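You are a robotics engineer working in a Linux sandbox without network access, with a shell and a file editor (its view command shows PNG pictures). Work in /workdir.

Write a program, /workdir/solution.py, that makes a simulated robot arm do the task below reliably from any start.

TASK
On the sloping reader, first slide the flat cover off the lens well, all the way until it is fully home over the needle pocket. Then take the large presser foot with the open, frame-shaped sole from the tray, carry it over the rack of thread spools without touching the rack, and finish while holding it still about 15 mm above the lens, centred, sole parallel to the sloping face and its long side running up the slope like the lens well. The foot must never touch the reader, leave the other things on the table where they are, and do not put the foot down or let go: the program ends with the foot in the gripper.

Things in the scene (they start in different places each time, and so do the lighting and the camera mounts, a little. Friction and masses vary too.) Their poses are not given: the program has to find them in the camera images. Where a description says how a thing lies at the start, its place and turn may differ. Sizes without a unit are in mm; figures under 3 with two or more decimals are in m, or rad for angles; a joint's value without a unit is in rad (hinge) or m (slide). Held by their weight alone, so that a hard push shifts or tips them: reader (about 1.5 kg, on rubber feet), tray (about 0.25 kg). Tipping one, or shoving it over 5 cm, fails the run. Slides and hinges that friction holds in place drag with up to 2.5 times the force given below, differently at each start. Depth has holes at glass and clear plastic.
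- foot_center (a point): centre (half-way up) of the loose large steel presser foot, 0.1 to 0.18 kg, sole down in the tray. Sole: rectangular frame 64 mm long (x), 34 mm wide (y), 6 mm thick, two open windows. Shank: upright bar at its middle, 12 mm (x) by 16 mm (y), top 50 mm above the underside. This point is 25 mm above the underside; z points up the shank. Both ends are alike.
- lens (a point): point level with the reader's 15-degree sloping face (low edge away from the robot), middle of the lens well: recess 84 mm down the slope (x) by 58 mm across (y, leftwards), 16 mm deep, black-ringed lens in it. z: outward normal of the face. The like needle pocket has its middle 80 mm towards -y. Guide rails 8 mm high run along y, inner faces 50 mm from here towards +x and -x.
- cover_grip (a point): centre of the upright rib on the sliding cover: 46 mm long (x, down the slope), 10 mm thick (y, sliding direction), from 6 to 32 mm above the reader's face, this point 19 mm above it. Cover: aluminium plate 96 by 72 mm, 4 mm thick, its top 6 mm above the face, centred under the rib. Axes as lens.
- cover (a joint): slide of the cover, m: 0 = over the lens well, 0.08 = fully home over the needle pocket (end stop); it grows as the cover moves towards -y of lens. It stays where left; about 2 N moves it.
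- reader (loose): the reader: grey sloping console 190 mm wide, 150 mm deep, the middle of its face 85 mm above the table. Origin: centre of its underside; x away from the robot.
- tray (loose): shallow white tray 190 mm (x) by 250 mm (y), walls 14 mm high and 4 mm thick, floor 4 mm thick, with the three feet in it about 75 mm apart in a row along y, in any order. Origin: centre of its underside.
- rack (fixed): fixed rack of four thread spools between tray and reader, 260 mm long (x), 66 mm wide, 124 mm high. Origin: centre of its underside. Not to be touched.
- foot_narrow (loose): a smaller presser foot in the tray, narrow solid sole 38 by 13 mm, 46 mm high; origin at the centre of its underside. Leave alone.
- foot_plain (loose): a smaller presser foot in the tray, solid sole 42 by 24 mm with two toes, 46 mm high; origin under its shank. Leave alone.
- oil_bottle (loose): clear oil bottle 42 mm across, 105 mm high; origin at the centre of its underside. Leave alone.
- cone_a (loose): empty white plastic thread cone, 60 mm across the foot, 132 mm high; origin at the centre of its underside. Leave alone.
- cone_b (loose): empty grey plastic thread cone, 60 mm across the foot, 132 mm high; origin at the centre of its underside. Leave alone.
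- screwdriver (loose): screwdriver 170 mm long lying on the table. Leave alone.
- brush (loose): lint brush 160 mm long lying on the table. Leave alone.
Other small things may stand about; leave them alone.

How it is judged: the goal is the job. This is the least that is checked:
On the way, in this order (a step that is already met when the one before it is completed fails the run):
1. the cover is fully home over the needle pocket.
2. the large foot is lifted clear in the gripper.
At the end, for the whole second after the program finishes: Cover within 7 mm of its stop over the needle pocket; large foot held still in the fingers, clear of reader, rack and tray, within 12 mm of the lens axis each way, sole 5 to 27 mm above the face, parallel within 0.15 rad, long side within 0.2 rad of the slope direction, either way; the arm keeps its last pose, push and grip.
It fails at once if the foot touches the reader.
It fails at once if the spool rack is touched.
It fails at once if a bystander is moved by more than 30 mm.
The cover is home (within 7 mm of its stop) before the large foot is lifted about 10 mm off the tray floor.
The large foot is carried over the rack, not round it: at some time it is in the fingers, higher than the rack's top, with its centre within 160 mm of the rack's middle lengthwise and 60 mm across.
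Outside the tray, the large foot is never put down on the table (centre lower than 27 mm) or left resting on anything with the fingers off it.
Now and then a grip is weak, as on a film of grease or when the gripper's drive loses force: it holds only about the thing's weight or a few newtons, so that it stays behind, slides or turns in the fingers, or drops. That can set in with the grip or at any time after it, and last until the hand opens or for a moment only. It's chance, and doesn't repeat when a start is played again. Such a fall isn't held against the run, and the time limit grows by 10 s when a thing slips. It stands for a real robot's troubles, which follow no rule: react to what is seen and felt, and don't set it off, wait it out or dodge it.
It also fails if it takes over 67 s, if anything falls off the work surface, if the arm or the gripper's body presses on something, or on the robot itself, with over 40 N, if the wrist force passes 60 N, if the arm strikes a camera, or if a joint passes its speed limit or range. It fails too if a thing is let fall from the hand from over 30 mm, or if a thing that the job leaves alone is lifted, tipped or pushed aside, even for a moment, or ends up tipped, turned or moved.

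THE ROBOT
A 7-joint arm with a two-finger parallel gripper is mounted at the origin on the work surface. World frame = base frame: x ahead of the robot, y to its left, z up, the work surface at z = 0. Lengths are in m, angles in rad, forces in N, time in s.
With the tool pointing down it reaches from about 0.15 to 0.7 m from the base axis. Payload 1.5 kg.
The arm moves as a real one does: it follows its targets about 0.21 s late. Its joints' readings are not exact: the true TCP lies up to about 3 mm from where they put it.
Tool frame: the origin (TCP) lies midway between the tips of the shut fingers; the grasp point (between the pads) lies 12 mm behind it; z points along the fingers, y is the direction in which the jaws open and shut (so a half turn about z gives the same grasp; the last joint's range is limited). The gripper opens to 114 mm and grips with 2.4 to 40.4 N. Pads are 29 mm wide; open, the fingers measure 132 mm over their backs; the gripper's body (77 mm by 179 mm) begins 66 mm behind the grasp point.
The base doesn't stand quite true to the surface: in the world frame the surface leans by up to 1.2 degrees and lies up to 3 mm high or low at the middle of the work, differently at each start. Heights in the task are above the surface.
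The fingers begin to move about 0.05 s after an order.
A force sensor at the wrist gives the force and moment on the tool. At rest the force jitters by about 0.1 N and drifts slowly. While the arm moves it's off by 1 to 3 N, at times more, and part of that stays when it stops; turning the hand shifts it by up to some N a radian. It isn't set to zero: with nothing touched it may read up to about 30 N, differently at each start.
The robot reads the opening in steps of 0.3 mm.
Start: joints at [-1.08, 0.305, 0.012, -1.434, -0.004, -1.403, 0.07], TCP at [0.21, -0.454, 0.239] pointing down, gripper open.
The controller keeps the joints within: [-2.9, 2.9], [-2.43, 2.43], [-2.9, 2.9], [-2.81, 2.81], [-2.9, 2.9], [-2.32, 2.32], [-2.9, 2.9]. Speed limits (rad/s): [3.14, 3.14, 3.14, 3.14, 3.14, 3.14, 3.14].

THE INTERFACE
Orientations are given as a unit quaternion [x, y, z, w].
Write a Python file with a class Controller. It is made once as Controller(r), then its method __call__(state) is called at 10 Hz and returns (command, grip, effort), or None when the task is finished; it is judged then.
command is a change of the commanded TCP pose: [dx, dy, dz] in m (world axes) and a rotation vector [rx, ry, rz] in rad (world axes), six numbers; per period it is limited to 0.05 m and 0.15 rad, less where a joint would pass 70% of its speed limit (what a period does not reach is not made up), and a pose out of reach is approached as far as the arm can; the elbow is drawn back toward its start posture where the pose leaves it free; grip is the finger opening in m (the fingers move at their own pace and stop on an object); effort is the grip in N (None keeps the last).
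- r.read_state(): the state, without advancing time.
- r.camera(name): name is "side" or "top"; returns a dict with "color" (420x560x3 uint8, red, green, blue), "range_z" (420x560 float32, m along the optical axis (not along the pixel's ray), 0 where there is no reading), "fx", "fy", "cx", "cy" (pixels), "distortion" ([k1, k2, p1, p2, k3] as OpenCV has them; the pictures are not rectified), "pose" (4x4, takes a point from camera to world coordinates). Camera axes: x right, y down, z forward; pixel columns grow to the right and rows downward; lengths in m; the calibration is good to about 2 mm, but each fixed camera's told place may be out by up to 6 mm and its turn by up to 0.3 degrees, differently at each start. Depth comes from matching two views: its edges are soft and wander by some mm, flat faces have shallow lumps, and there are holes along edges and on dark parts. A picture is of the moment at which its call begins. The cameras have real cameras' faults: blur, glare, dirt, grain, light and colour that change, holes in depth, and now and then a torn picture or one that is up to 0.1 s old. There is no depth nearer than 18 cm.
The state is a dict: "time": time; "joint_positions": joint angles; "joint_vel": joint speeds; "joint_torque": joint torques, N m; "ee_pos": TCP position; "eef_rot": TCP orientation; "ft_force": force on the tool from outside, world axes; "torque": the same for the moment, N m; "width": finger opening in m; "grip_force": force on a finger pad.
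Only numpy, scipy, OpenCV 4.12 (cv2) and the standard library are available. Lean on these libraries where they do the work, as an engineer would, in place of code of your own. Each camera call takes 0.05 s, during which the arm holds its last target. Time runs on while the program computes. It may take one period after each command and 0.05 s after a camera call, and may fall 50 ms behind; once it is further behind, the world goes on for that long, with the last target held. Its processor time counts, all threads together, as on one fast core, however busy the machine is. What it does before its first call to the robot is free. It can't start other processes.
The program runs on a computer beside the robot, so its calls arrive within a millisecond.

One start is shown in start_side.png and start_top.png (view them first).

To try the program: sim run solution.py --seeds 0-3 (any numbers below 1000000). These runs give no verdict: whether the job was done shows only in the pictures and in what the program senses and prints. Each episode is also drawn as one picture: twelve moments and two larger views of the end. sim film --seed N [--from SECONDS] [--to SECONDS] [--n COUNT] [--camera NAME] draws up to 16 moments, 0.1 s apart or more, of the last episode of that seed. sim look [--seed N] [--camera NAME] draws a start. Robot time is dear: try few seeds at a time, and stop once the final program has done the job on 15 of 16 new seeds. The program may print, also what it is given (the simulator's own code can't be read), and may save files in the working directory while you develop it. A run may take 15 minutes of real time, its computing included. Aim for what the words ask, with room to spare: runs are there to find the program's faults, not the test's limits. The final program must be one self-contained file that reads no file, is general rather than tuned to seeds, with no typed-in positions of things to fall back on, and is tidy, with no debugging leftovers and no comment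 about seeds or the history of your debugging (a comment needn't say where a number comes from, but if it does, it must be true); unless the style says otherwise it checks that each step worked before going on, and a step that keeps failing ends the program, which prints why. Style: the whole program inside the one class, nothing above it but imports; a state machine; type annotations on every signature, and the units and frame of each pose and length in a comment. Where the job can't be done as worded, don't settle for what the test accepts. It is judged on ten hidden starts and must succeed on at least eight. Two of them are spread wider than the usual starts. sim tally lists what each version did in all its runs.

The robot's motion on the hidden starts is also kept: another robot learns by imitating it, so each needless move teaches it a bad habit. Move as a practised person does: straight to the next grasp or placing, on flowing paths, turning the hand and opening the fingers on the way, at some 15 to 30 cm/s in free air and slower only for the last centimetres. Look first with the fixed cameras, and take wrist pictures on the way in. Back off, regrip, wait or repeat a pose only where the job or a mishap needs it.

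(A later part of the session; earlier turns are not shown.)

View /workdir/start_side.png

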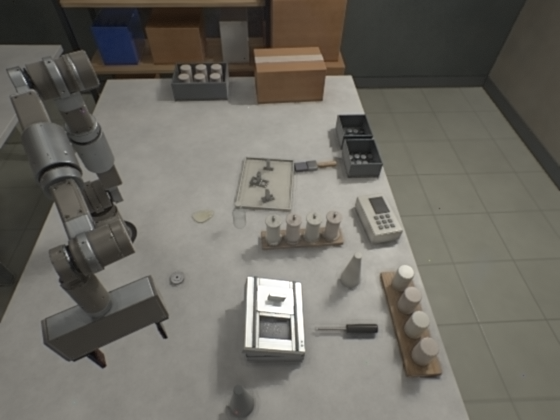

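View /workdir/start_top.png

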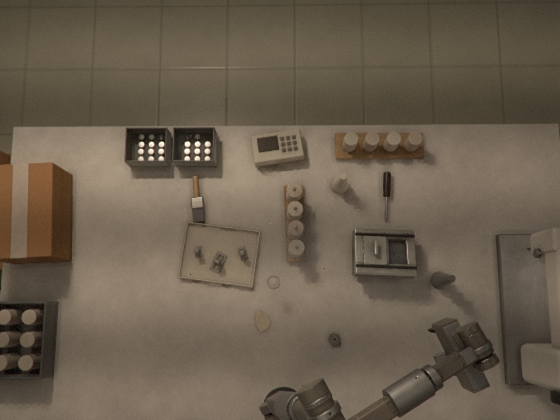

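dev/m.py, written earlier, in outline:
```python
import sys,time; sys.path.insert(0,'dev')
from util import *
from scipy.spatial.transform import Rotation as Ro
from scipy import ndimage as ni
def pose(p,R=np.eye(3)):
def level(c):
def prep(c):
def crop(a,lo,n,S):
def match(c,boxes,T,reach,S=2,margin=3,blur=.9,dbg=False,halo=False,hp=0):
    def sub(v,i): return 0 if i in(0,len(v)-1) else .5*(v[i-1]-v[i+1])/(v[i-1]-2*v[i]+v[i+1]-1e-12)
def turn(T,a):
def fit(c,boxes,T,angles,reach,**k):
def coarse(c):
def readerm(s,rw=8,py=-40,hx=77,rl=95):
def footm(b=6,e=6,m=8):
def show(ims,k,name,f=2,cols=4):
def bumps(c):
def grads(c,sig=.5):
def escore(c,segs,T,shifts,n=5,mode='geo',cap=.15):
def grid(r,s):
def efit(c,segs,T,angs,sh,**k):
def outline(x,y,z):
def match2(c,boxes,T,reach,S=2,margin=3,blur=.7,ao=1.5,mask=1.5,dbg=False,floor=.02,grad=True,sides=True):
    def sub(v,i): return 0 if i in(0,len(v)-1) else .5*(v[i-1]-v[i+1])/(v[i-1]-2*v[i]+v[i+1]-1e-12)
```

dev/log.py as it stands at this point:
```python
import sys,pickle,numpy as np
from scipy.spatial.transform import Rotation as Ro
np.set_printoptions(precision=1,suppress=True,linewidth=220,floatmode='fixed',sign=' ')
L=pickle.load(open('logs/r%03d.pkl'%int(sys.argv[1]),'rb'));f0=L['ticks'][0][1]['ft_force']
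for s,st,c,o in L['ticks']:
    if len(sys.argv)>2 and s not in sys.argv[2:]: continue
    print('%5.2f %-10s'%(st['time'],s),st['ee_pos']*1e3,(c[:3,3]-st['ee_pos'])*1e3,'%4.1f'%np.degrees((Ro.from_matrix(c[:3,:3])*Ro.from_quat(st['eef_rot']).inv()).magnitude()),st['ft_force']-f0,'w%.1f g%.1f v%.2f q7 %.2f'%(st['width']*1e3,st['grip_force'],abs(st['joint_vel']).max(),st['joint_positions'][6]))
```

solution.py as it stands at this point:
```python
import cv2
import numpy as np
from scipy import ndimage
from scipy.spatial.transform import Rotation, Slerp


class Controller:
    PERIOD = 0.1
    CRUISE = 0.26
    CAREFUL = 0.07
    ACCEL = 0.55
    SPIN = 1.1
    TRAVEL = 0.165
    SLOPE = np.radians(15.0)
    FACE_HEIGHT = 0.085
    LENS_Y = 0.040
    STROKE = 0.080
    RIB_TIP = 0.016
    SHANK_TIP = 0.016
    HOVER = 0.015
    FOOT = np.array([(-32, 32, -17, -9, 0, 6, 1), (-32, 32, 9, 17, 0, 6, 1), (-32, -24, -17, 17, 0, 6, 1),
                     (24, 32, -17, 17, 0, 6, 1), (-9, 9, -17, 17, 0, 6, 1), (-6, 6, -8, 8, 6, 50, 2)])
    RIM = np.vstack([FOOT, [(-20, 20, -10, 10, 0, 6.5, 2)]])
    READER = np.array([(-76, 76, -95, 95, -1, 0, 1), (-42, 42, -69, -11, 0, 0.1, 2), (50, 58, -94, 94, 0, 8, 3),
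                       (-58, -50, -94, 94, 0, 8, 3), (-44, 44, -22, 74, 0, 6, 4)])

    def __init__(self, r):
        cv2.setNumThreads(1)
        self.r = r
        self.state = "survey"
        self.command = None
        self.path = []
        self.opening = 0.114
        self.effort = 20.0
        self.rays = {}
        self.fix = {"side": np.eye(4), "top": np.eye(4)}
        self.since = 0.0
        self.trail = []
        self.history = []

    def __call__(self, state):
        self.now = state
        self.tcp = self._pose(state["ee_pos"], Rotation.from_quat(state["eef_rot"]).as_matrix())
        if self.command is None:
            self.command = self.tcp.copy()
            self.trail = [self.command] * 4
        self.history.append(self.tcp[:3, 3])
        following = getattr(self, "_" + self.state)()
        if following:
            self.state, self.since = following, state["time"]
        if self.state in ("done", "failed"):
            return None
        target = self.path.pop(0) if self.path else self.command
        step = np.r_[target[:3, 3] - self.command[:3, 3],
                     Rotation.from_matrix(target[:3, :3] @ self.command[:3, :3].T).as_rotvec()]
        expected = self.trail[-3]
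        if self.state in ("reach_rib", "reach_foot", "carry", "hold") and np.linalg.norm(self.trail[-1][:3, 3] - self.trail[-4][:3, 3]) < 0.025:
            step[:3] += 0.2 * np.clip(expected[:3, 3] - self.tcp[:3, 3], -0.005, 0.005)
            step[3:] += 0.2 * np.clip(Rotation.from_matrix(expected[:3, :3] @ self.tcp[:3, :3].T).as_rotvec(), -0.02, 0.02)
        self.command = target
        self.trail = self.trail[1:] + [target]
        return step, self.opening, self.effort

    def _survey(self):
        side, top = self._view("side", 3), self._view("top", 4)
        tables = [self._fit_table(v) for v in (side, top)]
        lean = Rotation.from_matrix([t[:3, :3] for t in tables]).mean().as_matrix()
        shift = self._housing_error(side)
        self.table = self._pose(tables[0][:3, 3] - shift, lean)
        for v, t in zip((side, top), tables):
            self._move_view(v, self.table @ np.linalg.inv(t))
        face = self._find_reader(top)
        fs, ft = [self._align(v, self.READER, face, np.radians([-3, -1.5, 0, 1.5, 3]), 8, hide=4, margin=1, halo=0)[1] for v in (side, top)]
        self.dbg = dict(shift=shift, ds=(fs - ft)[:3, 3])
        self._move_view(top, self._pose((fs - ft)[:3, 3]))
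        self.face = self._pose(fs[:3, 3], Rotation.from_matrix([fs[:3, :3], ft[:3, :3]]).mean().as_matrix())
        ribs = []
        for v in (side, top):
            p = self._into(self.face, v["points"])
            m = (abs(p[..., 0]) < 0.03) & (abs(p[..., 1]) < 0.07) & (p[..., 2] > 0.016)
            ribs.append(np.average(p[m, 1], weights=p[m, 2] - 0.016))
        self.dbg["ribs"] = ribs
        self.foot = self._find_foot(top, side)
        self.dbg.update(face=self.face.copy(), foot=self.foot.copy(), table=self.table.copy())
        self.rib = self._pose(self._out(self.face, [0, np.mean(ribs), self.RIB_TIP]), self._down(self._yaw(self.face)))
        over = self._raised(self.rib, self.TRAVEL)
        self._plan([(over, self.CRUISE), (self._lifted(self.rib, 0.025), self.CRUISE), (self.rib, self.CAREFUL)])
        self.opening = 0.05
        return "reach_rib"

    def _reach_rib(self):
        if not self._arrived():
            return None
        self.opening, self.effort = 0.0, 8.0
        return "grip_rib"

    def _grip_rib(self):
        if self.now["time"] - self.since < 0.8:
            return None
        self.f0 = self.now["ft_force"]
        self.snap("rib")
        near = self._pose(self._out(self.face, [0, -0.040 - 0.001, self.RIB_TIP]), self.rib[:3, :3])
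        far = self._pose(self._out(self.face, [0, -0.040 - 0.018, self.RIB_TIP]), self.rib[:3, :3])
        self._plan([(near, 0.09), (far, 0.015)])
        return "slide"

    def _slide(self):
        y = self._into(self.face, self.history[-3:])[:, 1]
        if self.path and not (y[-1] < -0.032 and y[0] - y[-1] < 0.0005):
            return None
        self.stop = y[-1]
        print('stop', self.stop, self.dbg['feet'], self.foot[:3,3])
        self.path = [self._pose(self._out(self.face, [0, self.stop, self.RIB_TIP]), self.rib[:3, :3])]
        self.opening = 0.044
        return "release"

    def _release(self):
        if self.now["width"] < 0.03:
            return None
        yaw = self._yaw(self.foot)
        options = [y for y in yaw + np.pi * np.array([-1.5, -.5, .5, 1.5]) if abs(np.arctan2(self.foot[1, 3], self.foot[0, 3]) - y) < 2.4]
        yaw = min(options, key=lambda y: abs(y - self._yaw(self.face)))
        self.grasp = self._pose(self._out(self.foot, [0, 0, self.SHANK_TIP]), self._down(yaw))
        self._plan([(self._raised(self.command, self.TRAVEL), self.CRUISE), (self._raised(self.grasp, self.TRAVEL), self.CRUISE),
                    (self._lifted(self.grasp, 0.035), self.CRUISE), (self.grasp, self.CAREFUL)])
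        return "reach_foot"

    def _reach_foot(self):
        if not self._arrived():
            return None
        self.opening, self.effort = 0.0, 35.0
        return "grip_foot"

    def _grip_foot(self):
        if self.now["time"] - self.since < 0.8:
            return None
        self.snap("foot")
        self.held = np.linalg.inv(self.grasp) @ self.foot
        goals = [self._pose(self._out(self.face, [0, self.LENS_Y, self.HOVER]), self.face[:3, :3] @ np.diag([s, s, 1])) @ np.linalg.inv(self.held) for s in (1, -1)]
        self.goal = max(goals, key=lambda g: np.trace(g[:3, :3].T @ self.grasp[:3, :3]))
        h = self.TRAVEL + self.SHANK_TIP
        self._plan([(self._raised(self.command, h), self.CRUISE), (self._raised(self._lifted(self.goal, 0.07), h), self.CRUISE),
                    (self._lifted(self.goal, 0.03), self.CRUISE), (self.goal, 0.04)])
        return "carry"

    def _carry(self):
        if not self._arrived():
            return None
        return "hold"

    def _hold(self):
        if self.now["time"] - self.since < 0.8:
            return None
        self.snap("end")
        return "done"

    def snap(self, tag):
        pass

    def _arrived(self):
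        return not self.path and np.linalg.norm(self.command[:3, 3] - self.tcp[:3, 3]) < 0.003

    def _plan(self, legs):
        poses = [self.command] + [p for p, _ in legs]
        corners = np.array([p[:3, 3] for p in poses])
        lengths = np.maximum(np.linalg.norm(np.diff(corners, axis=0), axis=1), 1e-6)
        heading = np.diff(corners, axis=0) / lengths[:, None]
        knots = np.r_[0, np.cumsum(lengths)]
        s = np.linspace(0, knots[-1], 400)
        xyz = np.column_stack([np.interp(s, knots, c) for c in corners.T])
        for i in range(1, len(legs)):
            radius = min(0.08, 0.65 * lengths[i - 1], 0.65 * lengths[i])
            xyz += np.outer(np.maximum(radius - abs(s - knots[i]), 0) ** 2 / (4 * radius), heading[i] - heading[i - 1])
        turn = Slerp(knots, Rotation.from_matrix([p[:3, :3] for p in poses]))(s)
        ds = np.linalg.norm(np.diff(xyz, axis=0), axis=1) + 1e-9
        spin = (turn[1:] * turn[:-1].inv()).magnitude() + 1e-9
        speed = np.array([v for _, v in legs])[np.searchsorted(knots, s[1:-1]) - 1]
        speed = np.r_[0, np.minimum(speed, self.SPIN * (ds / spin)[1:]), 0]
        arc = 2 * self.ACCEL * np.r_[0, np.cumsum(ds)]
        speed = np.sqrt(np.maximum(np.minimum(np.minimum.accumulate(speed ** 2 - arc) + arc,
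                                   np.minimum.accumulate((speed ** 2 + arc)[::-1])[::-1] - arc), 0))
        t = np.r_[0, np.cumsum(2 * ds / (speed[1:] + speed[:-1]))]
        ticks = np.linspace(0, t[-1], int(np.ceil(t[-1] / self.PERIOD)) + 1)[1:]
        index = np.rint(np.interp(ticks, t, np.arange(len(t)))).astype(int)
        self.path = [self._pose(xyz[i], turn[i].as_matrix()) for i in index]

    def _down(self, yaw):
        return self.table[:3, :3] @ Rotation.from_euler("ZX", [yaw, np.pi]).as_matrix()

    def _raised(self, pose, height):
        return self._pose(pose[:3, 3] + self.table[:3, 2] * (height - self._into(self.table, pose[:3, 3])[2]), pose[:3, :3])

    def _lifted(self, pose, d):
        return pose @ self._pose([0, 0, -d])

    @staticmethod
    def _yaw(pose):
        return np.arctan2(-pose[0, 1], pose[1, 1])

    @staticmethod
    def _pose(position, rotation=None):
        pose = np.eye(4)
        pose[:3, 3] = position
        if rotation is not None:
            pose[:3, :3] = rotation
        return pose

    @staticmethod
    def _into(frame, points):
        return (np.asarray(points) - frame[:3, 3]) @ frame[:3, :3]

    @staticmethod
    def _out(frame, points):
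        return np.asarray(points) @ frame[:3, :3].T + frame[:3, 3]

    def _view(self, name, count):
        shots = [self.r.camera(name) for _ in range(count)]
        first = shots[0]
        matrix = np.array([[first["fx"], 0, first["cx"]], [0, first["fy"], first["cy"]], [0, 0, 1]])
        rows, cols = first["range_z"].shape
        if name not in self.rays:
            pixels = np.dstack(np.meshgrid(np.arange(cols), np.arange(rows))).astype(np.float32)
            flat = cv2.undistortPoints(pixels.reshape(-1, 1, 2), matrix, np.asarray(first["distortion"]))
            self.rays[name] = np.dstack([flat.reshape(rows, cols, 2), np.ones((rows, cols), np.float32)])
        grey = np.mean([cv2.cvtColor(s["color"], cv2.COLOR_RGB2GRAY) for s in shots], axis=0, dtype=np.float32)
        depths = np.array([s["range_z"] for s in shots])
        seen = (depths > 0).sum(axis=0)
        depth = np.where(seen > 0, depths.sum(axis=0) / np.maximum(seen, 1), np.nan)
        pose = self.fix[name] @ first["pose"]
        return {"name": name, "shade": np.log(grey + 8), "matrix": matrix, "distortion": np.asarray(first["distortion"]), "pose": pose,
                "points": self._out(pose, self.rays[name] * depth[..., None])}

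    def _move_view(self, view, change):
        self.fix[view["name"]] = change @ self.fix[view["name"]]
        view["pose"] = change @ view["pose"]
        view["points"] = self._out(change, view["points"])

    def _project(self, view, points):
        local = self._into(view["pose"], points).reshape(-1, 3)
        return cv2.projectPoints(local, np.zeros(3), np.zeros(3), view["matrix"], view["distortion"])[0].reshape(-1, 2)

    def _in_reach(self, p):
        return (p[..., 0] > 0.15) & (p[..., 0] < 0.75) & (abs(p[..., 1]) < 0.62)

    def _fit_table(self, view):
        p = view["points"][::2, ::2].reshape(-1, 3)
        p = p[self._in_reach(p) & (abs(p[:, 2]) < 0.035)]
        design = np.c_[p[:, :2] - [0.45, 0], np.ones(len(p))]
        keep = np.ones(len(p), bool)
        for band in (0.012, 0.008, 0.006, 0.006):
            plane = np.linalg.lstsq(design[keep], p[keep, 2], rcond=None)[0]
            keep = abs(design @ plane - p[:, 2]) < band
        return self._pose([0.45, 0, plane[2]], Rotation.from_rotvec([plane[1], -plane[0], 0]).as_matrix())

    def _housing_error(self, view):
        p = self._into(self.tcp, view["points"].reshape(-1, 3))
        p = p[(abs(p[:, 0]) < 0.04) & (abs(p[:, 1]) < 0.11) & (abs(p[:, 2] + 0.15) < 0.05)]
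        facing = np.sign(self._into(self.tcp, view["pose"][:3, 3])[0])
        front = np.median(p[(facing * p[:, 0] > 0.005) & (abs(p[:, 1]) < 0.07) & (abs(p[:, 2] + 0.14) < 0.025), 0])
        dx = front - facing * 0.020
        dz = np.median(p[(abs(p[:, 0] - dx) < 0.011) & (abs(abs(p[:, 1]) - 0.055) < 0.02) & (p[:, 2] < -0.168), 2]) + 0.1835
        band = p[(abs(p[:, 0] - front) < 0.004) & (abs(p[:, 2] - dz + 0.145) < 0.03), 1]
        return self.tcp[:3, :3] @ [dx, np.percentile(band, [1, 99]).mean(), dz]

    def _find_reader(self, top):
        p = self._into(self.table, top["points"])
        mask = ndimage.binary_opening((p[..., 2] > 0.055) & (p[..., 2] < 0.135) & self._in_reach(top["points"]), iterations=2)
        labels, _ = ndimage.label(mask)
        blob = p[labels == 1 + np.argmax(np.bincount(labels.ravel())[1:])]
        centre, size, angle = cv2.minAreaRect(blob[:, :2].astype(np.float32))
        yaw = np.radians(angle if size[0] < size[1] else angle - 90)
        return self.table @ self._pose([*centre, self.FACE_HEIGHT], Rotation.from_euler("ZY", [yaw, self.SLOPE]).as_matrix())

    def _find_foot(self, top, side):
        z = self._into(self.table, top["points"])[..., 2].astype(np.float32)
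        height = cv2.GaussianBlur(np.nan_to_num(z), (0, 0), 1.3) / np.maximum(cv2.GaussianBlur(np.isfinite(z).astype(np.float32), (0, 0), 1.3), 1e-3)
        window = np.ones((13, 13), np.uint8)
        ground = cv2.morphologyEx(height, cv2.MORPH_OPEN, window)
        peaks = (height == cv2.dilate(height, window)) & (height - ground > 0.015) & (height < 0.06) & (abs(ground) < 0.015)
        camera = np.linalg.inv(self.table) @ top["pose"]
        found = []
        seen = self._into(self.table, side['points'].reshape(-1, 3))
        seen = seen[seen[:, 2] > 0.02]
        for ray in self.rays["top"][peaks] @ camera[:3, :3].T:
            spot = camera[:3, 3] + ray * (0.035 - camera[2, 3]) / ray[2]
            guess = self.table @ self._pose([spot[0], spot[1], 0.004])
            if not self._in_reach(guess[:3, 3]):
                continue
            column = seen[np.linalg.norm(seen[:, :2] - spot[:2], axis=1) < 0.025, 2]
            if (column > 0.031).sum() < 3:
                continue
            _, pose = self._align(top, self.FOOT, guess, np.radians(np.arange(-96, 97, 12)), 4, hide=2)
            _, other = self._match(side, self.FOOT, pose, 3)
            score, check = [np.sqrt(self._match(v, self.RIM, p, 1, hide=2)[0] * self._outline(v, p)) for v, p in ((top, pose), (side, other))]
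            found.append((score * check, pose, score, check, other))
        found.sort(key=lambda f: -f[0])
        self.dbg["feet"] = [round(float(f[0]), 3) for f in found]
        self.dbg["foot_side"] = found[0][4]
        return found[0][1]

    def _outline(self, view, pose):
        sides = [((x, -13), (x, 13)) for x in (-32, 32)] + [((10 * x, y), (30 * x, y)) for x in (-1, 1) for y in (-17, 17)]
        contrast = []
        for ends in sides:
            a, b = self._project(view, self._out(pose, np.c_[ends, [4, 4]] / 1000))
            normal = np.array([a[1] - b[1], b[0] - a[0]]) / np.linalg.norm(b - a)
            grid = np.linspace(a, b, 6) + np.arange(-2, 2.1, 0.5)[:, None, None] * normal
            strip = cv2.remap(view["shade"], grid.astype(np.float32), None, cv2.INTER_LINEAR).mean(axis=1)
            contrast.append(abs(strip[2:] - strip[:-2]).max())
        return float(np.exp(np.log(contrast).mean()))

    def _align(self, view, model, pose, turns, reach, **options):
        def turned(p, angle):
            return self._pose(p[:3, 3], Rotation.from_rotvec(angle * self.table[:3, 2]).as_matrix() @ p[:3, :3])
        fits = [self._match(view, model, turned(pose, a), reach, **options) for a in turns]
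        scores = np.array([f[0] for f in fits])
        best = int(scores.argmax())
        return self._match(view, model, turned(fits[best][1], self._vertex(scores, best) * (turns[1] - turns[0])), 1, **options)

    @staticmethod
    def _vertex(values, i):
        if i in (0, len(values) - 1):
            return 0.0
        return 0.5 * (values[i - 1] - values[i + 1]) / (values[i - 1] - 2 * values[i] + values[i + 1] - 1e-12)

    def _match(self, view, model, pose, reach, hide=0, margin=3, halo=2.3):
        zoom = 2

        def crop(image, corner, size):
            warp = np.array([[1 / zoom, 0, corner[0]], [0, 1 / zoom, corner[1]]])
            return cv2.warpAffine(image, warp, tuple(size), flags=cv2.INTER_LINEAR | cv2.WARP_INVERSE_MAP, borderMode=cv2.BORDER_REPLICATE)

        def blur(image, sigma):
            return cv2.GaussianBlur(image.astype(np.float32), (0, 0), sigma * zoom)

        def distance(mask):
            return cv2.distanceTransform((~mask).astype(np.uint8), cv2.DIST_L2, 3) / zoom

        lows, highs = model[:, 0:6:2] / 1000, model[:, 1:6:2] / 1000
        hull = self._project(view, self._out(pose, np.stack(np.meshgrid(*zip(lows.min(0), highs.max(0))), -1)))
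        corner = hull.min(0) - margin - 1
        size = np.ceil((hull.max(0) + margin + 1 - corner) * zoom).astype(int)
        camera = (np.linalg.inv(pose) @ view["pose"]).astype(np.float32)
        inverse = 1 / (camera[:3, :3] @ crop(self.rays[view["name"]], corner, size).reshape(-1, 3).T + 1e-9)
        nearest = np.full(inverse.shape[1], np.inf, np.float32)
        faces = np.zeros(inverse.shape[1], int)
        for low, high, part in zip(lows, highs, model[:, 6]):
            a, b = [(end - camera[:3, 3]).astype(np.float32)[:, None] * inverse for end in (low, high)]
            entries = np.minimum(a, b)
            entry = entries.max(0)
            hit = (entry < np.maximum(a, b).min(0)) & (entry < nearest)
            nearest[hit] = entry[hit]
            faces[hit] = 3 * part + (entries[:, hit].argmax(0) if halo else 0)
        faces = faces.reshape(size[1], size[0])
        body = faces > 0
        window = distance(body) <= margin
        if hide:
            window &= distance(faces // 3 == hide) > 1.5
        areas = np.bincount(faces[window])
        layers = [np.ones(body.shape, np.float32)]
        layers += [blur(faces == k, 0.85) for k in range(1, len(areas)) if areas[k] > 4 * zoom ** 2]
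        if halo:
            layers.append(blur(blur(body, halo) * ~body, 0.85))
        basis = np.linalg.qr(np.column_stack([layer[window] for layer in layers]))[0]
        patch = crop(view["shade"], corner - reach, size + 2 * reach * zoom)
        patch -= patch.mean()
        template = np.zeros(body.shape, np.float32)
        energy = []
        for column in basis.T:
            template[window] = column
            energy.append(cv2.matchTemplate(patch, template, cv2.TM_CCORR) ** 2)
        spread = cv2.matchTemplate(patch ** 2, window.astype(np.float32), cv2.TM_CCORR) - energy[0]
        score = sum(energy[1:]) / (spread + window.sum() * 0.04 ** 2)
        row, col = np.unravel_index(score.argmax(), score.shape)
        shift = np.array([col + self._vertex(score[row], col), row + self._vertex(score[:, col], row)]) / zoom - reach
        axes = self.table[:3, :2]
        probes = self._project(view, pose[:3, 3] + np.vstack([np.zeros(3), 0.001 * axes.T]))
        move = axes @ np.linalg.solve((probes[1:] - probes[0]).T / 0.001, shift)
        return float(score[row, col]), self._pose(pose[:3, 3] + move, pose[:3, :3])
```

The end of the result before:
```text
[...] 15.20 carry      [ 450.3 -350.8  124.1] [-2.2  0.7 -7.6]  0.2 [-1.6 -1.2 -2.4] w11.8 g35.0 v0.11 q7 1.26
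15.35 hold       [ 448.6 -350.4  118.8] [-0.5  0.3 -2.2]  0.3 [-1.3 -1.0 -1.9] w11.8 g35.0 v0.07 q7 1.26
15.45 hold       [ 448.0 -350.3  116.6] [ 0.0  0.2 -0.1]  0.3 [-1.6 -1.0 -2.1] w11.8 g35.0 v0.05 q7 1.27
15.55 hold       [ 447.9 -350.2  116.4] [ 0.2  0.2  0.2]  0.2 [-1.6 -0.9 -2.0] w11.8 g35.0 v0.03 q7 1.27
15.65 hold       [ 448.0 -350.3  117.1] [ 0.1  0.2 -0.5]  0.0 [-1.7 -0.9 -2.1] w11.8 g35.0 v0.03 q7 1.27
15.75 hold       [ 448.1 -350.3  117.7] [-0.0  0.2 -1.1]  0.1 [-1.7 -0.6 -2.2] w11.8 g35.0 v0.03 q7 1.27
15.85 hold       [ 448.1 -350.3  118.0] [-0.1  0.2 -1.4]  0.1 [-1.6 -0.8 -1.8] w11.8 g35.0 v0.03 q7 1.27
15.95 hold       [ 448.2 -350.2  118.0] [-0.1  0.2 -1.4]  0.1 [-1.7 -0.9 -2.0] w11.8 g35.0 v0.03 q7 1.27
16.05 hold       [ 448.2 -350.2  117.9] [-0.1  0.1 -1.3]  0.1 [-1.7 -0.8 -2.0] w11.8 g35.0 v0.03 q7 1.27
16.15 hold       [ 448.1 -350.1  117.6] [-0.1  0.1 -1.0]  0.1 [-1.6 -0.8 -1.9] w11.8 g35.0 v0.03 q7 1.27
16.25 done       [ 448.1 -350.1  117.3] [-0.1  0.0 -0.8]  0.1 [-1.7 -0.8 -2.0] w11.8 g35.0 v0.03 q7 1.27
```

```bash
cd /workdir; cat > dev/t8.py <<'E'
from m import *
rows=[]
for s in map(int,sys.argv[1:]):
    L=pickle.load(open('logs/r%03d.pkl'%s,'rb'));V=L['vars']
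    sh=[x for x in L['shots'] if x[0] in('carry','hold') and x[1]=='side']
    sh=[sh[i] for i in np.linspace(0,len(sh)-2,8).astype(int)];a=[];b=[]
    for _,n,st,c in sh:
        c=dict(c);c['pose']=V['fix']['side']@c['pose'];T=pose(st['ee_pos'],Ro.from_quat(st['eef_rot']).as_matrix())@V['held']
        uv=proj(c,T[:3,3]+[0,0,.02]);lo=uv-28
        im=crop(c['color'][...,::-1].copy(),lo,(224,224),4);im=np.clip(im/np.median(im)*120,0,255).astype(np.uint8)
        P=(cloud(c)-T[:3,3])@T[:3,:3];z=cm(cv2.warpAffine(P[...,2].astype(np.float32),np.array([[.25,0,lo[0]],[0,.25,lo[1]]]),(224,224),flags=cv2.WARP_INVERSE_MAP),-.05,.06)
        for q in [(x,y,.006) for x in(-.032,.032) for y in(-.017,.017)]:
            for o in(im,z):cv2.circle(o,tuple(((proj(c,T[:3,3]+T[:3,:3]@q)-lo)*4).astype(int)),1,(0,0,255),-1)
        a.append(im);b.append(z)
    rows+=[np.hstack(a),np.hstack(b)]
cv2.imwrite('pics/a.png',np.vstack(rows))
E
python3 dev/t8.py 0 1 2
```

View /workdir/pics/a.png

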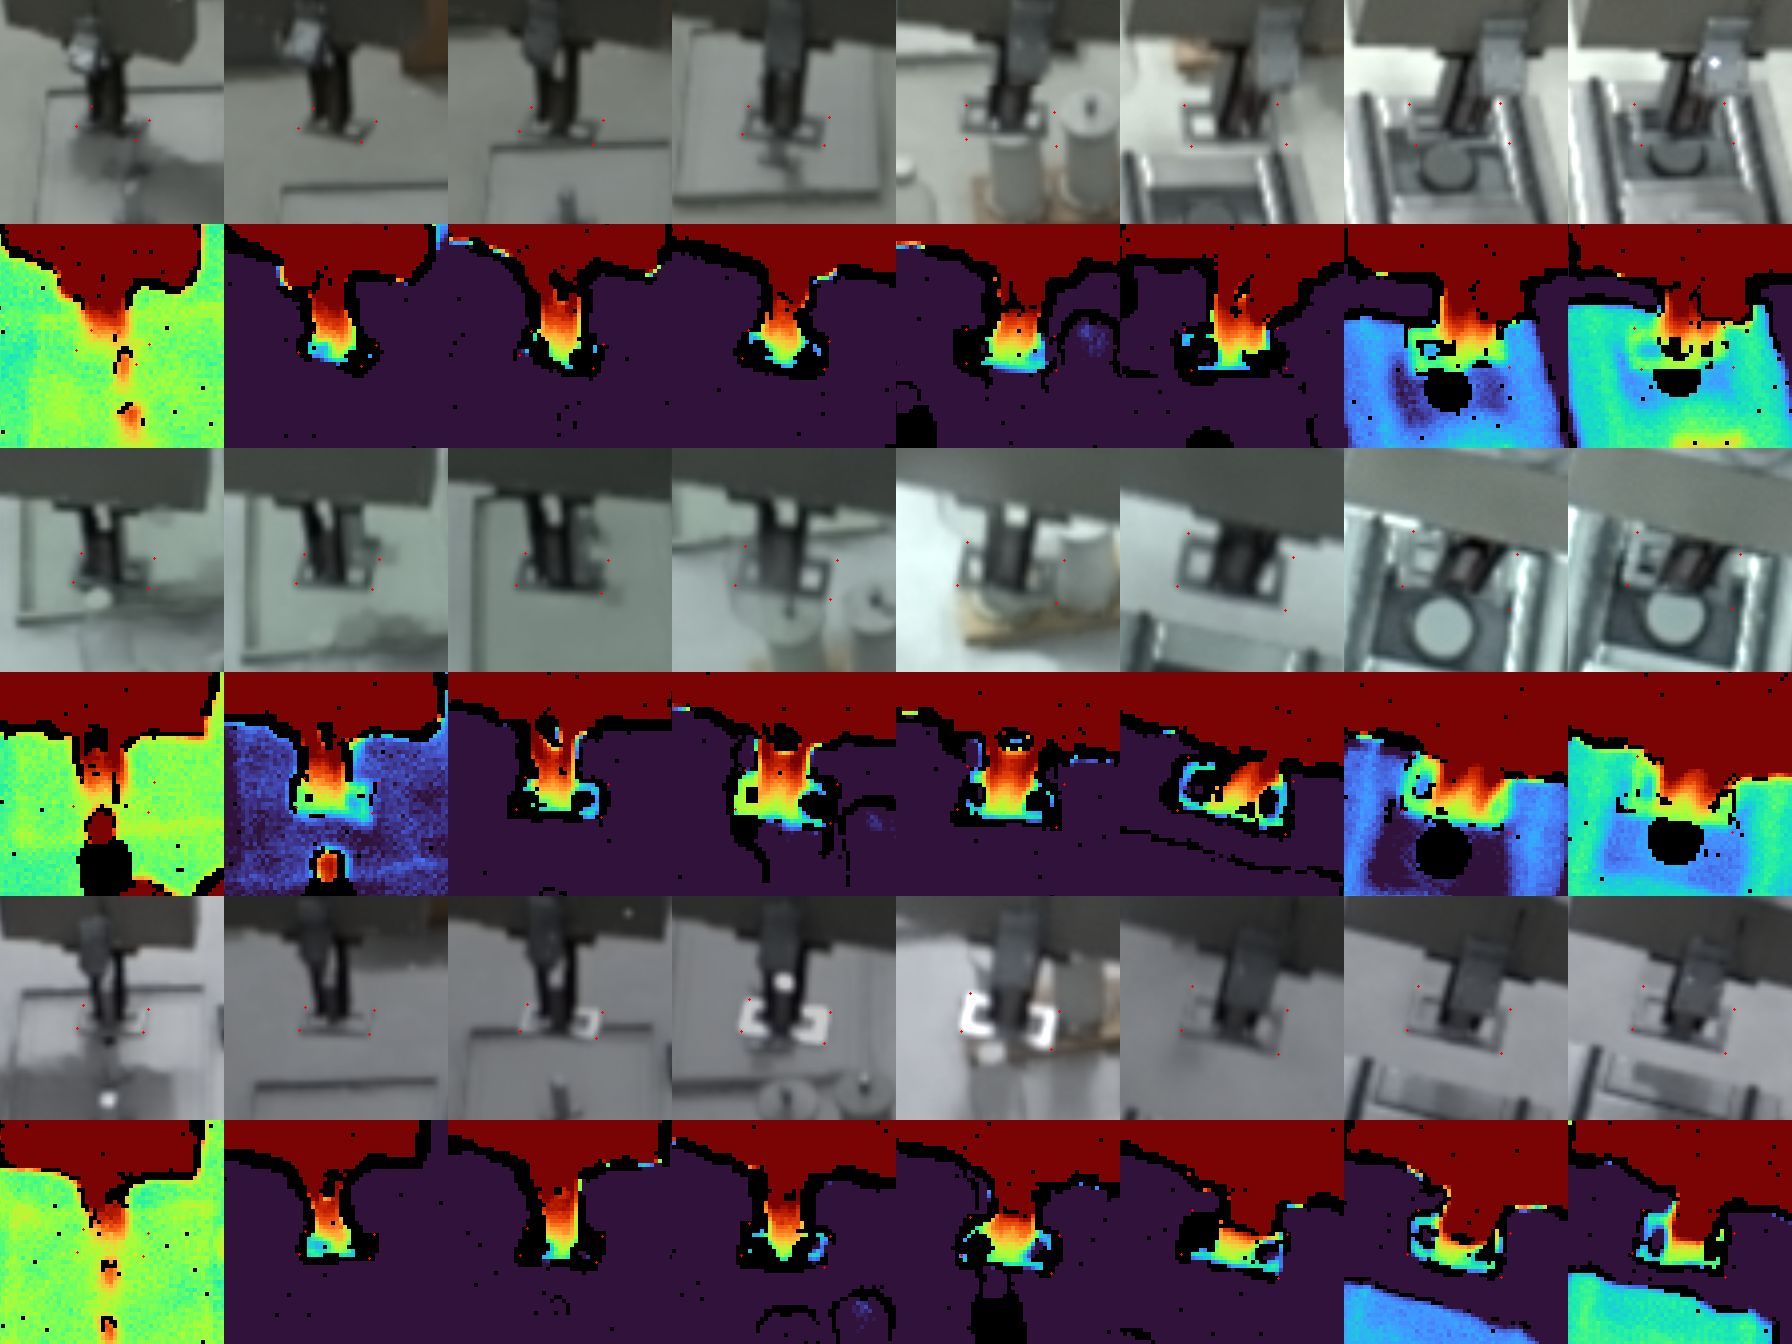

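View /workdir/pics/film_22_2.png

```bash
cd /workdir; python3 dev/log.py 2 slide release | head -40;  python3 dev/log.py 2 carry hold done| tail -32; python3 -c "
import pickle,numpy as np
np.set_printoptions(precision=3,suppress=True)
V=pickle.load(open('logs/r002.pkl','rb'))['vars'];print(V['face'],V['goal'],V['held'],V['dbg'])"
```

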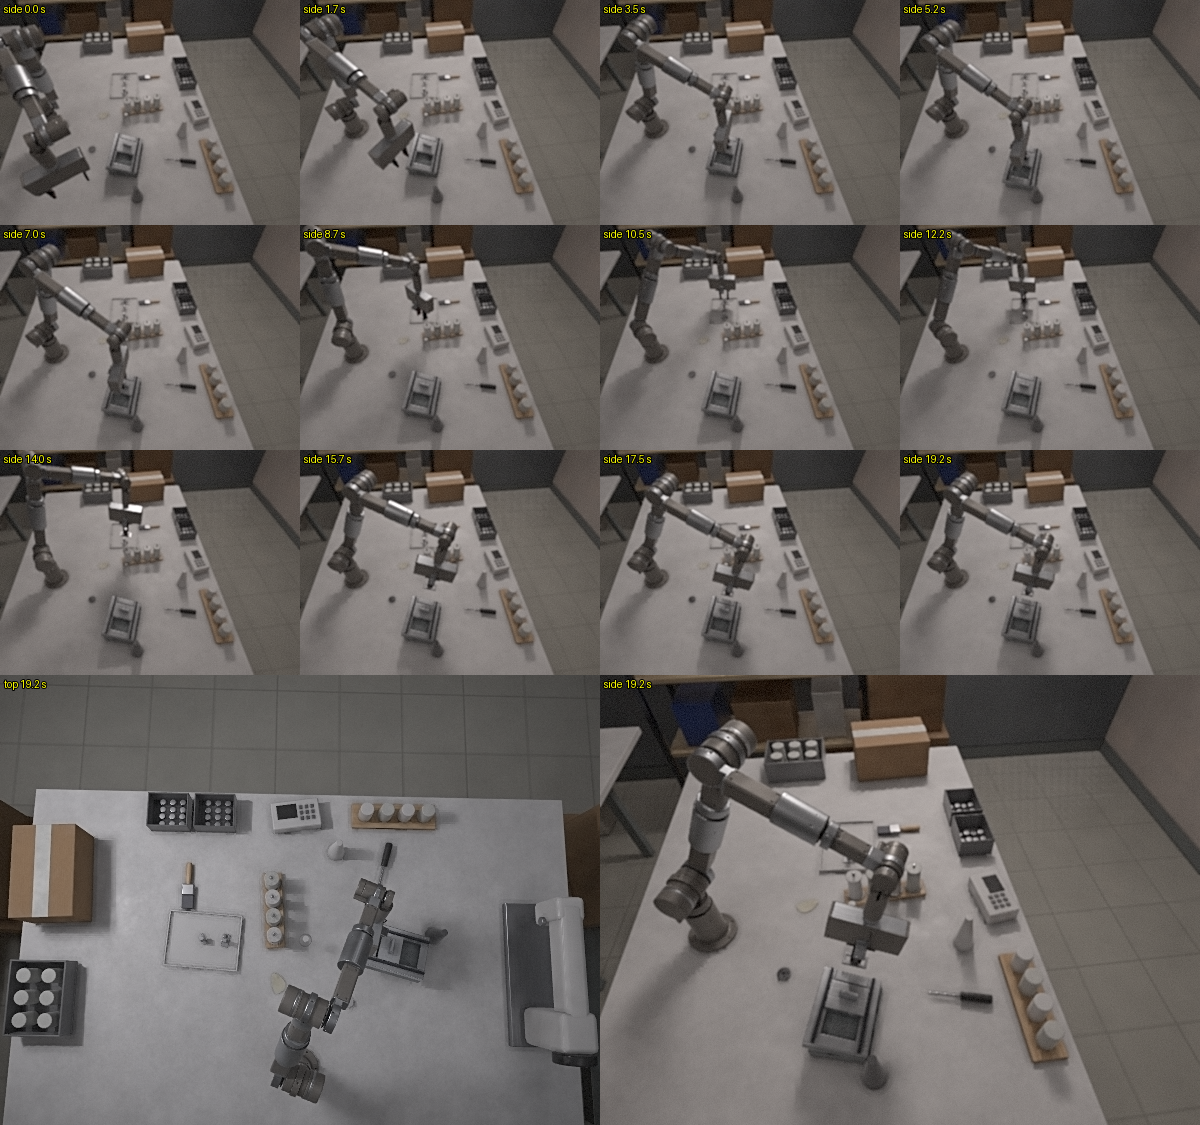

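```text
 3.95 slide      [ 416.5 -219.6   94.1] [ 2.4 -0.5  2.6]  0.3 [-0.8 -0.2 -4.1] w9.9 g8.0 v0.05 q7 -0.13
 4.20 slide      [ 416.5 -219.6   94.1] [ 0.5 -7.9  2.4]  0.3 [-1.0 -0.7 -6.5] w10.2 g8.0 v0.03 q7 -0.14
 4.30 slide      [ 416.5 -219.6   94.1] [ -1.8 -16.4   2.3]  0.4 [-0.7 -0.4 -7.2] w10.2 g8.0 v0.06 q7 -0.14
 4.40 slide      [ 416.6 -219.6   94.1] [ -4.0 -24.8   2.1]  0.5 [-2.8  0.9 -5.4] w9.9 g8.0 v0.15 q7 -0.15
 4.50 slide      [ 417.5 -220.5   94.1] [ -7.1 -32.4   2.0]  0.7 [-2.7  6.3 -3.0] w10.2 g8.1 v0.16 q7 -0.16
 4.60 slide      [ 418.7 -228.8   94.1] [-10.5 -32.7   1.8]  0.7 [ 2.0  4.4 -7.6] w10.2 g8.0 v0.26 q7 -0.17
 4.70 slide      [ 414.9 -240.9   94.0] [ -8.9 -28.9   1.8]  0.3 [ 0.7  2.2 -7.9] w9.9 g8.0 v0.15 q7 -0.20
 4.80 slide      [ 411.0 -251.3   93.8] [ -7.2 -27.1   1.8]  0.4 [ 0.7  3.6 -8.8] w9.9 g8.0 v0.23 q7 -0.22
 4.90 slide      [ 408.0 -260.8   93.7] [ -5.6 -23.0   1.9]  0.2 [ 0.3  2.9 -9.1] w9.9 g8.0 v0.21 q7 -0.24
 5.00 slide      [ 405.2 -270.1   93.6] [ -3.4 -15.6   1.9]  0.2 [ -0.1   2.2 -11.0] w9.9 g8.0 v0.21 q7 -0.26
 5.10 slide      [ 402.7 -277.9   93.5] [-1.2 -9.0  2.0]  0.1 [  0.5   1.6 -10.7] w9.9 g8.0 v0.17 q7 -0.28
 5.20 slide      [ 401.3 -282.7   93.5] [-0.2 -5.7  2.0]  0.1 [  0.0   2.4 -10.4] w9.9 g8.0 v0.09 q7 -0.29
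 5.30 slide      [ 401.1 -285.0   93.6] [-0.3 -4.9  1.9]  0.1 [  0.0   2.9 -10.1] w9.9 g8.0 v0.03 q7 -0.30
 5.40 slide      [ 400.9 -286.7   93.6] [-0.5 -4.6  1.8]  0.2 [  0.1   3.0 -10.2] w9.9 g8.0 v0.03 q7 -0.30
 5.50 slide      [ 400.5 -288.5   93.6] [-0.5 -4.0  1.8]  0.2 [ -0.1   2.4 -10.5] w9.9 g8.0 v0.03 q7 -0.30
 5.60 slide      [ 400.1 -290.1   93.6] [-0.4 -4.0  1.8]  0.3 [  0.2   2.8 -10.4] w9.9 g8.0 v0.03 q7 -0.30
 5.70 slide      [ 399.7 -291.6   93.6] [-0.4 -3.9  1.7]  0.3 [  0.5   2.4 -10.5] w9.9 g8.0 v0.02 q7 -0.31
 5.80 slide      [ 399.3 -292.9   93.6] [-0.4 -4.1  1.7]  0.3 [  0.3   2.7 -10.4] w9.9 g8.0 v0.05 q7 -0.31
 5.90 slide      [ 399.0 -294.1   93.6] [-0.4 -4.1  1.7]  0.3 [  0.2   2.8 -10.2] w9.9 g8.0 v0.04 q7 -0.32
 6.00 slide      [ 398.6 -295.8   93.6] [-0.4 -3.8  1.7]  0.2 [  0.1   2.6 -10.7] w9.9 g8.0 v0.05 q7 -0.32
 6.10 slide      [ 398.2 -297.5   93.6] [-0.3 -3.4  1.7]  0.2 [  0.1   2.5 -11.0] w9.9 g8.0 v0.04 q7 -0.32
 6.20 release    [ 397.8 -298.9   93.5] [ 0.6 -0.2  1.7]  0.2 [  0.4   2.6 -10.9] w9.9 g8.0 v0.03 q7 -0.33
 6.30 release    [ 398.3 -301.0   95.4] [ 0.0  1.9 -0.1]  0.2 [-0.2  3.0 -0.9] w12.5 g1.2 v0.10 q7 -0.33
 6.40 release    [ 400.4 -305.4   96.7] [-2.0  6.3 -1.4]  0.8 [-0.7  0.5  0.5] w22.4 g0.0 v0.10 q7 -0.33
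14.25 carry      [ 438.9  106.4  183.8] [ -2.4 -80.8  -2.5]  2.7 [-2.1  2.4 -1.8] w11.8 g35.0 v0.59 q7 -1.12
14.40 carry      [ 440.2   67.3  184.7] [ -3.0 -67.0  -3.9]  2.6 [-0.9 -0.3 -2.7] w11.8 g35.0 v0.42 q7 -1.20
14.50 carry      [ 438.8   48.3  184.0] [ -0.8 -73.5  -3.6]  2.6 [-1.9  1.6 -1.8] w11.8 g35.0 v0.47 q7 -1.24
14.60 carry      [ 439.0   28.0  183.4] [ -0.3 -80.7  -3.3]  2.8 [-2.3  2.1 -0.8] w11.8 g35.0 v0.56 q7 -1.29
14.75 carry      [439.9  -8.2 182.9] [ -0.5 -69.8  -3.2]  2.5 [-1.7  1.5 -0.4] w11.8 g35.0 v0.42 q7 -1.36
14.85 carry      [440.5 -28.4 182.6] [ -0.3 -75.1  -3.4]  2.7 [-1.8  2.0 -2.1] w11.8 g35.0 v0.46 q7 -1.41
14.95 carry      [441.8 -49.2 182.2] [ -0.9 -79.7  -3.3]  2.8 [-2.9  1.2 -1.2] w11.8 g35.0 v0.51 q7 -1.46
15.10 carry      [442.2 -86.4 181.7] [ -0.6 -70.0  -3.3]  2.6 [-3.3  2.7 -1.0] w11.8 g35.0 v0.39 q7 -1.52
15.20 carry      [ 442.8 -106.1  181.4] [ -0.4 -75.7  -3.4]  2.7 [-1.3  2.9 -1.7] w11.8 g35.0 v0.40 q7 -1.56
15.30 carry      [ 444.7 -126.6  181.0] [ -2.7 -76.5  -7.0]  2.9 [-2.2  2.5 -0.8] w11.8 g35.0 v0.45 q7 -1.60
15.45 carry      [ 444.6 -164.3  180.4] [ -6.4 -46.6 -22.2]  2.1 [-1.6  1.4 -0.6] w11.8 g35.0 v0.38 q7 -1.66
15.55 carry      [ 444.5 -183.3  178.5] [ -9.5 -26.9 -32.3]  1.7 [-1.4  1.8 -0.7] w11.8 g35.0 v0.29 q7 -1.69
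15.65 carry      [ 441.6 -198.6  171.3] [ -8.2 -11.0 -31.3]  1.0 [-1.8  1.7 -1.4] w11.8 g35.0 v0.23 q7 -1.71
15.80 carry      [ 438.8 -208.3  156.2] [ -6.4  -1.0 -20.2]  0.6 [-1.8  2.3 -0.7] w11.8 g35.0 v0.19 q7 -1.72
15.90 carry      [ 436.8 -209.2  147.9] [ -5.4   0.3 -16.0]  0.4 [-1.5  2.1 -1.2] w11.8 g35.0 v0.15 q7 -1.72
16.00 carry      [ 435.2 -208.8  141.5] [ -4.9   0.1 -13.7]  0.3 [-1.9  1.1 -1.4] w11.8 g35.0 v0.13 q7 -1.72
16.15 carry      [ 433.9 -206.4  134.2] [-4.1 -2.1 -8.5]  0.5 [-1.7  2.1 -1.7] w11.8 g35.0 v0.09 q7 -1.72
16.25 carry      [ 432.0 -207.8  130.6] [-3.2 -0.3 -9.0]  0.3 [-1.9  1.4 -1.1] w11.8 g35.0 v0.09 q7 -1.72
16.35 carry      [ 430.6 -208.2  127.5] [-2.9  0.5 -9.9]  0.2 [-1.3  1.7 -0.8] w11.8 g35.0 v0.08 q7 -1.72
16.50 carry      [ 428.7 -208.9  123.1] [-2.0  1.5 -9.6]  0.1 [-1.5  1.4 -1.2] w11.8 g35.0 v0.07 q7 -1.72
16.60 carry      [ 427.8 -209.0  120.2] [-1.6  1.8 -8.8]  0.1 [-1.8  1.4 -1.0] w11.8 g35.0 v0.08 q7 -1.72
16.70 carry      [ 426.9 -208.8  116.9] [-0.7  1.6 -5.5]  0.2 [-2.1  1.7 -1.2] w11.8 g35.0 v0.08 q7 -1.71
16.85 hold       [ 425.9 -208.3  113.2] [ 0.3  1.1 -1.8]  0.2 [-1.7  1.5 -1.3] w11.8 g35.0 v0.04 q7 -1.71
16.95 hold       [ 425.8 -208.1  112.2] [ 0.4  0.9 -0.7]  0.1 [-1.7  1.6 -1.2] w11.8 g35.0 v0.03 q7 -1.71
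17.05 hold       [ 425.8 -207.9  111.5] [ 0.4  0.6 -0.1]  0.1 [-1.7  1.7 -1.3] w11.8 g35.0 v0.03 q7 -1.71
17.15 hold       [ 425.8 -207.7  111.1] [ 0.3  0.4  0.4]  0.1 [-1.9  1.8 -1.3] w11.8 g35.0 v0.03 q7 -1.71
17.25 hold       [ 425.9 -207.5  110.7] [ 0.3  0.2  0.8]  0.1 [-1.7  1.8 -1.3] w11.8 g35.0 v0.03 q7 -1.71
17.35 hold       [ 425.9 -207.3  110.3] [ 0.3  0.1  1.1]  0.2 [-1.7  2.0 -1.2] w11.8 g35.0 v0.03 q7 -1.71
17.45 hold       [ 425.9 -207.2  110.0] [ 0.3 -0.1  1.4]  0.2 [-1.7  1.7 -1.4] w11.8 g35.0 v0.03 q7 -1.71
17.55 hold       [ 425.9 -207.1  110.0] [ 0.3 -0.1  1.5]  0.2 [-1.8  1.8 -1.4] w11.8 g35.0 v0.03 q7 -1.70
17.65 hold       [ 426.0 -207.2  110.7] [ 0.2 -0.1  0.7]  0.1 [-1.7  1.5 -1.2] w11.8 g35.0 v0.02 q7 -1.70
17.75 done       [ 426.2 -207.2  111.5] [ 0.0 -0.0 -0.1]  0.0 [-1.9  1.6 -1.6] w11.8 g35.0 v0.02 q7 -1.70
[[ 0.937  0.251  0.243  0.409]
 [-0.239  0.968 -0.08  -0.243]
 [-0.256  0.017  0.967  0.081]
 [ 0.     0.     0.     1.   ]] [[ 0.251  0.937 -0.243  0.426]
 [ 0.968 -0.239  0.08  -0.207]
 [ 0.017 -0.256 -0.967  0.111]
 [ 0.     0.     0.     1.   ]] [[-0.     1.    -0.    -0.   ]
 [ 1.     0.     0.     0.   ]
 [ 0.     0.    -1.     0.016]
 [ 0.     0.     0.     1.   ]] {'shift': array([ 0.005,  0.004, -0.004]), 'ds': array([-0.002,  0.006,  0.   ]), 'ribs': [np.float64(0.02666654430590677), np.float64(0.02931148629913103)], 'feet': [0.074, 0.008, 0.006], 'foot_side': array([[ 0.98 ,  0.198, -0.007,  0.427],
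       [-0.198,  0.98 , -0.016,  0.402],
       [ 0.004,  0.017,  1.   ,  0.01 ],
       [ 0.   ,  0.   ,  0.   ,  1.   ]]), 'face': array([[ 0.937,  0.251,  0.243,  0.409],
       [-0.239,  0.968, -0.08 , -0.243],
       [-0.256,  0.017,  0.967,  0.081],
       [ 0.   ,  0.   ,  0.   ,  1.   ]]), 'foot': array([[ 0.98 ,  0.198, -0.007,  0.427],
       [-0.198,  0.98 , -0.016,  0.405],
       [ 0.004,  0.017,  1.   ,  0.01 ],
       [ 0.   ,  0.   ,  0.   ,  1.   ]]), 'table': array([[ 1.   , -0.   , -0.007,  0.445],
       [-0.   ,  1.   , -0.016, -0.004],
       [ 0.007,  0.016,  1.   , -0.   ],
       [ 0.   ,  0.   ,  0.   ,  1.   ]])}
```

```bash
cd /workdir; python3 - <<'E'
s=open('solution.py').read()
s=s.replace("hide=0, margin=3, halo=2.3):","hide=0, margin=3, halo=2.3, axes=None):").replace("        axes = self.table[:3, :2]\n","        axes = self.table[:3, :2] if axes is None else axes\n")
open('solution.py','w').write(s)
E
cat > dev/t9.py <<'E'
import sys,pickle,time,numpy as np,cv2
sys.path.insert(0,'.')
from solution import Controller
from scipy.spatial.transform import Rotation as Ro
np.set_printoptions(precision=1,suppress=True,linewidth=200,floatmode='fixed',sign=' ')
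class R:
    def camera(s,n):return s.c
for s in map(int,sys.argv[1:]):
    L=pickle.load(open('logs/r%03d.pkl'%s,'rb'));V=L['vars'];r=R();c=Controller(r);c.fix=V['fix'];c.table=V['table']
    print('seed',s,(V['dbg']['foot_side']-V['foot'])[:3,3]*1e3)
    for nm,n,st,r.c in L['shots']:
        if nm not in('carry','hold') or n!='side':continue
        t=time.process_time();v=c._view('side',1);T=c._pose(st['ee_pos'],Ro.from_quat(st['eef_rot']).as_matrix());F=T@V['held']
        o=[]
        for sag in(0,.012):
          for halo in(2.3,):
            M=np.vstack([c.FOOT,[(-16,16,-15,15,16+sag*1e3,110,2)]])
            F2=F@c._pose([0,0,0]);sc,P=c._match(v,M,F2,7,hide=2,margin=2,halo=halo,axes=F[:3,[0,2]])
            o.append('%.2f %s'%(sc,c._into(F,P[:3,3])[[0,2]]*1e3))
        p=c._into(F,v['points']).reshape(-1,3);m=(abs(p[:,0])<.032)&(abs(p[:,0])>.016)&(abs(p[:,1])<.02)&(abs(p[:,2])<.04)
        print('  %5.2f'%st['time'],F[:3,3]*1e3,*o,'depth',m.sum(),np.percentile(p[m,2],[50,75])*1e3 if m.sum() else '','%.3f'%(time.process_time()-t))
E
OMP_NUM_THREADS=1 python3 dev/t9.py 0 1 2
```

```text
seed 0 [-4.1 -6.7 -0.1]
  11.88 [ 410.9  453.3   13.0] 0.40 [ 6.6  9.6] 0.33 [-6.7 23.6] depth 52 [  9.9  14.3] 0.095
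  12.22 [ 411.6  454.6   57.3] 0.33 [-28.4  14.7] 0.29 [-6.5 31.9] depth 49 [-16.8   4.1] 0.059
  12.57 [ 411.5  447.1  128.2] 0.34 [-27.1  15.5] 0.28 [-5.6 29.9] depth 8 [ 16.5  24.9] 0.041
  12.93 [ 419.5  391.7  171.2] 0.30 [-25.4  16.0] 0.25 [-7.6 28.1] depth 5 [  5.6  25.9] 0.043
  13.28 [ 426.8  316.2  174.2] 0.25 [  5.3 -25.2] 0.21 [-3.1 28.8] depth 4 [ 27.3  30.4] 0.045
  13.62 [ 435.0  239.3  173.3] 0.17 [  1.6  26.6] 0.17 [ 2.0  9.4] depth 5 [ 29.6  32.1] 0.041
  13.97 [ 442.6  163.0  172.2] 0.23 [-2.3 28.7] 0.18 [  0.1  29.2] depth 10 [ 18.1  33.0] 0.042
  14.32 [ 448.5   86.3  172.3] 0.22 [-11.3 -30.7] 0.22 [-11.4 -30.7] depth 15 [-2.3 28.0] 0.039
  14.68 [ 455.4    9.5  171.1] 0.17 [-6.4 16.9] 0.17 [  1.3  20.9] depth 15 [-13.0  -9.3] 0.041
  15.03 [463.2 -67.1 170.1] 0.34 [ 5.6  0.9] 0.27 [ 5.6  0.7] depth 27 [-7.2  5.5] 0.052
  15.38 [ 465.9 -138.3  160.7] 0.33 [-6.4  2.3] 0.30 [ -3.8 -29.5] depth 18 [ 26.0  33.7] 0.047
  15.72 [ 458.7 -151.1  130.6] 0.34 [-10.4  -1.6] 0.29 [ -4.0 -30.9] depth 78 [-1.7  3.6] 0.044
  16.07 [ 454.0 -151.9  116.3] 0.35 [-9.5 18.6] 0.25 [-9.2 18.6] depth 109 [-7.4 -1.3] 0.045
  16.43 [ 450.3 -153.8  105.9] 0.33 [ -7.1 -32.0] 0.26 [-6.2 16.6] depth 194 [-18.4  -0.8] 0.051
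  17.38 [ 449.6 -152.1  100.0] 0.35 [ -5.7 -32.3] 0.29 [  9.6 -31.6] depth 177 [-12.7   1.7] 0.046
  17.43 [ 449.6 -152.1  100.0] 0.35 [ -5.7 -32.3] 0.29 [ -5.3 -32.3] depth 179 [-14.2  -0.4] 0.047
seed 1 [ 1.1 -2.7 -0.0]
  11.35 [ 421.5  135.8    6.3] 0.36 [-1.0 10.8] 0.30 [-0.9 10.0] depth 64 [ 4.2  8.6] 0.081
  11.70 [ 426.6  136.7   51.0] 0.21 [  3.3  34.7] 0.28 [-0.4 -6.7] depth 55 [-4.5 10.2] 0.037
  12.05 [ 429.6  129.0  121.7] 0.31 [ 3.0  9.0] 0.26 [ 1.8  9.6] depth 24 [  2.0  10.6] 0.044
  12.40 [ 434.8   71.6  162.1] 0.33 [ 2.2  8.9] 0.37 [ 0.9 -6.3] depth 17 [-2.5  5.5] 0.040
  12.75 [440.5  -4.2 167.7] 0.26 [-2.2  3.1] 0.31 [-0.7 -8.6] depth 28 [  1.6  19.8] 0.040
  13.10 [446.5 -81.1 167.7] 0.19 [-3.1  3.9] 0.17 [-10.9 -12.1] depth 52 [  6.6  13.0] 0.048
  13.45 [ 452.0 -159.0  167.8] 0.25 [-0.5 12.2] 0.19 [  3.6  14.3] depth 26 [-14.6  -3.0] 0.044
  13.80 [ 457.6 -236.1  168.0] 0.33 [-2.7 -1.6] 0.32 [-2.2 -8.2] depth 48 [-16.4 -10.7] 0.049
  14.15 [ 462.5 -313.8  167.0] 0.38 [-3.7 10.7] 0.34 [-2.6 -1.3] depth 50 [-12.9  -9.3] 0.046
  14.50 [ 455.8 -350.1  140.7] 0.49 [ -3.4 -10.6] 0.43 [ -1.1 -11.9] depth 136 [-5.4  3.4] 0.043
  14.85 [ 450.2 -350.0  121.2] 0.37 [ 0.1  3.1] 0.27 [ 19.4 -16.5] depth 159 [-2.2  5.6] 0.047
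  15.20 [ 445.9 -349.7  108.8] 0.42 [-3.5 32.9] 0.31 [-2.5 30.5] depth 222 [-10.2   1.8] 0.044
  16.25 [ 443.8 -349.1  102.0] 0.44 [-0.7 34.0] 0.32 [-0.3 32.2] depth 218 [-6.4  0.2] 0.038
  16.30 [ 443.8 -349.1  101.9] 0.45 [-1.2 34.8] 0.33 [-0.4 32.7] depth 223 [-7.4  1.6] 0.040
seed 2 [-0.3 -3.5 -0.1]
  12.15 [ 424.4  407.3    9.3] 0.21 [-9.9 23.8] 0.24 [-8.6  5.1] depth 54 [ 5.2  8.7] 0.063
  12.50 [ 427.1  405.7   55.0] 0.26 [-10.2  33.9] 0.25 [-8.7 31.4] depth 34 [-10.4  -1.3] 0.036
  12.85 [ 425.7  396.8  126.1] 0.19 [  8.0 -16.3] 0.18 [  8.2 -27.5] depth 15 [-8.7 15.8] 0.033
  13.20 [ 429.8  338.5  167.6] 0.21 [-10.8  29.7] 0.20 [ 19.9 -28.9] depth 3 [  9.0  11.5] 0.035
  13.55 [ 432.0  262.9  170.1] 0.23 [-1.4  2.1] 0.20 [-1.5  3.6] depth 1 [-22.5 -22.5] 0.037
  13.90 [ 434.5  184.8  169.1] 0.29 [-1.1  0.2] 0.26 [-1.7  0.5] depth 10 [ 22.6  26.1] 0.044
  14.25 [ 437.2  107.2  167.9] 0.38 [-1.9 -2.2] 0.36 [-2.7 -3.1] depth 7 [-4.6 30.2] 0.041
  14.60 [ 436.8   28.9  167.5] 0.50 [-1.7  2.2] 0.48 [-1.7  1.7] depth 9 [-1.3 11.2] 0.038
  14.95 [439.1 -48.2 166.4] 0.44 [-2.2 -0.6] 0.40 [-1.9  0.2] depth 18 [-3.2 10.5] 0.040
  15.30 [ 441.6 -125.5  165.4] 0.32 [-2.5  5.1] 0.26 [-2.3  4.6] depth 61 [ 3.3  8.0] 0.040
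  15.65 [ 438.0 -197.4  155.8] 0.16 [  8.3  12.0] 0.15 [  8.3  11.8] depth 29 [-14.0 -10.8] 0.042
  16.00 [ 431.3 -207.5  126.0] 0.19 [-1.6 10.5] 0.17 [ -7.2 -15.9] depth 43 [-10.4  -7.1] 0.038
  16.35 [ 426.7 -207.0  112.0] 0.18 [  8.8  11.5] 0.18 [-10.8 -46.6] depth 41 [-10.4   8.1] 0.039
  16.70 [ 423.0 -207.5  101.4] 0.21 [-10.9 -47.7] 0.24 [-10.9 -47.7] depth 52 [-11.3  -3.8] 0.037
  17.75 [ 422.3 -205.9   96.0] 0.21 [ -6.7 -45.6] 0.24 [ -6.1 -45.3] depth 36 [-18.3  -7.3] 0.036
  17.80 [ 422.3 -206.0   96.4] 0.21 [ -6.2 -45.3] 0.25 [ -5.8 -45.1] depth 59 [-16.2  -8.4] 0.036
```

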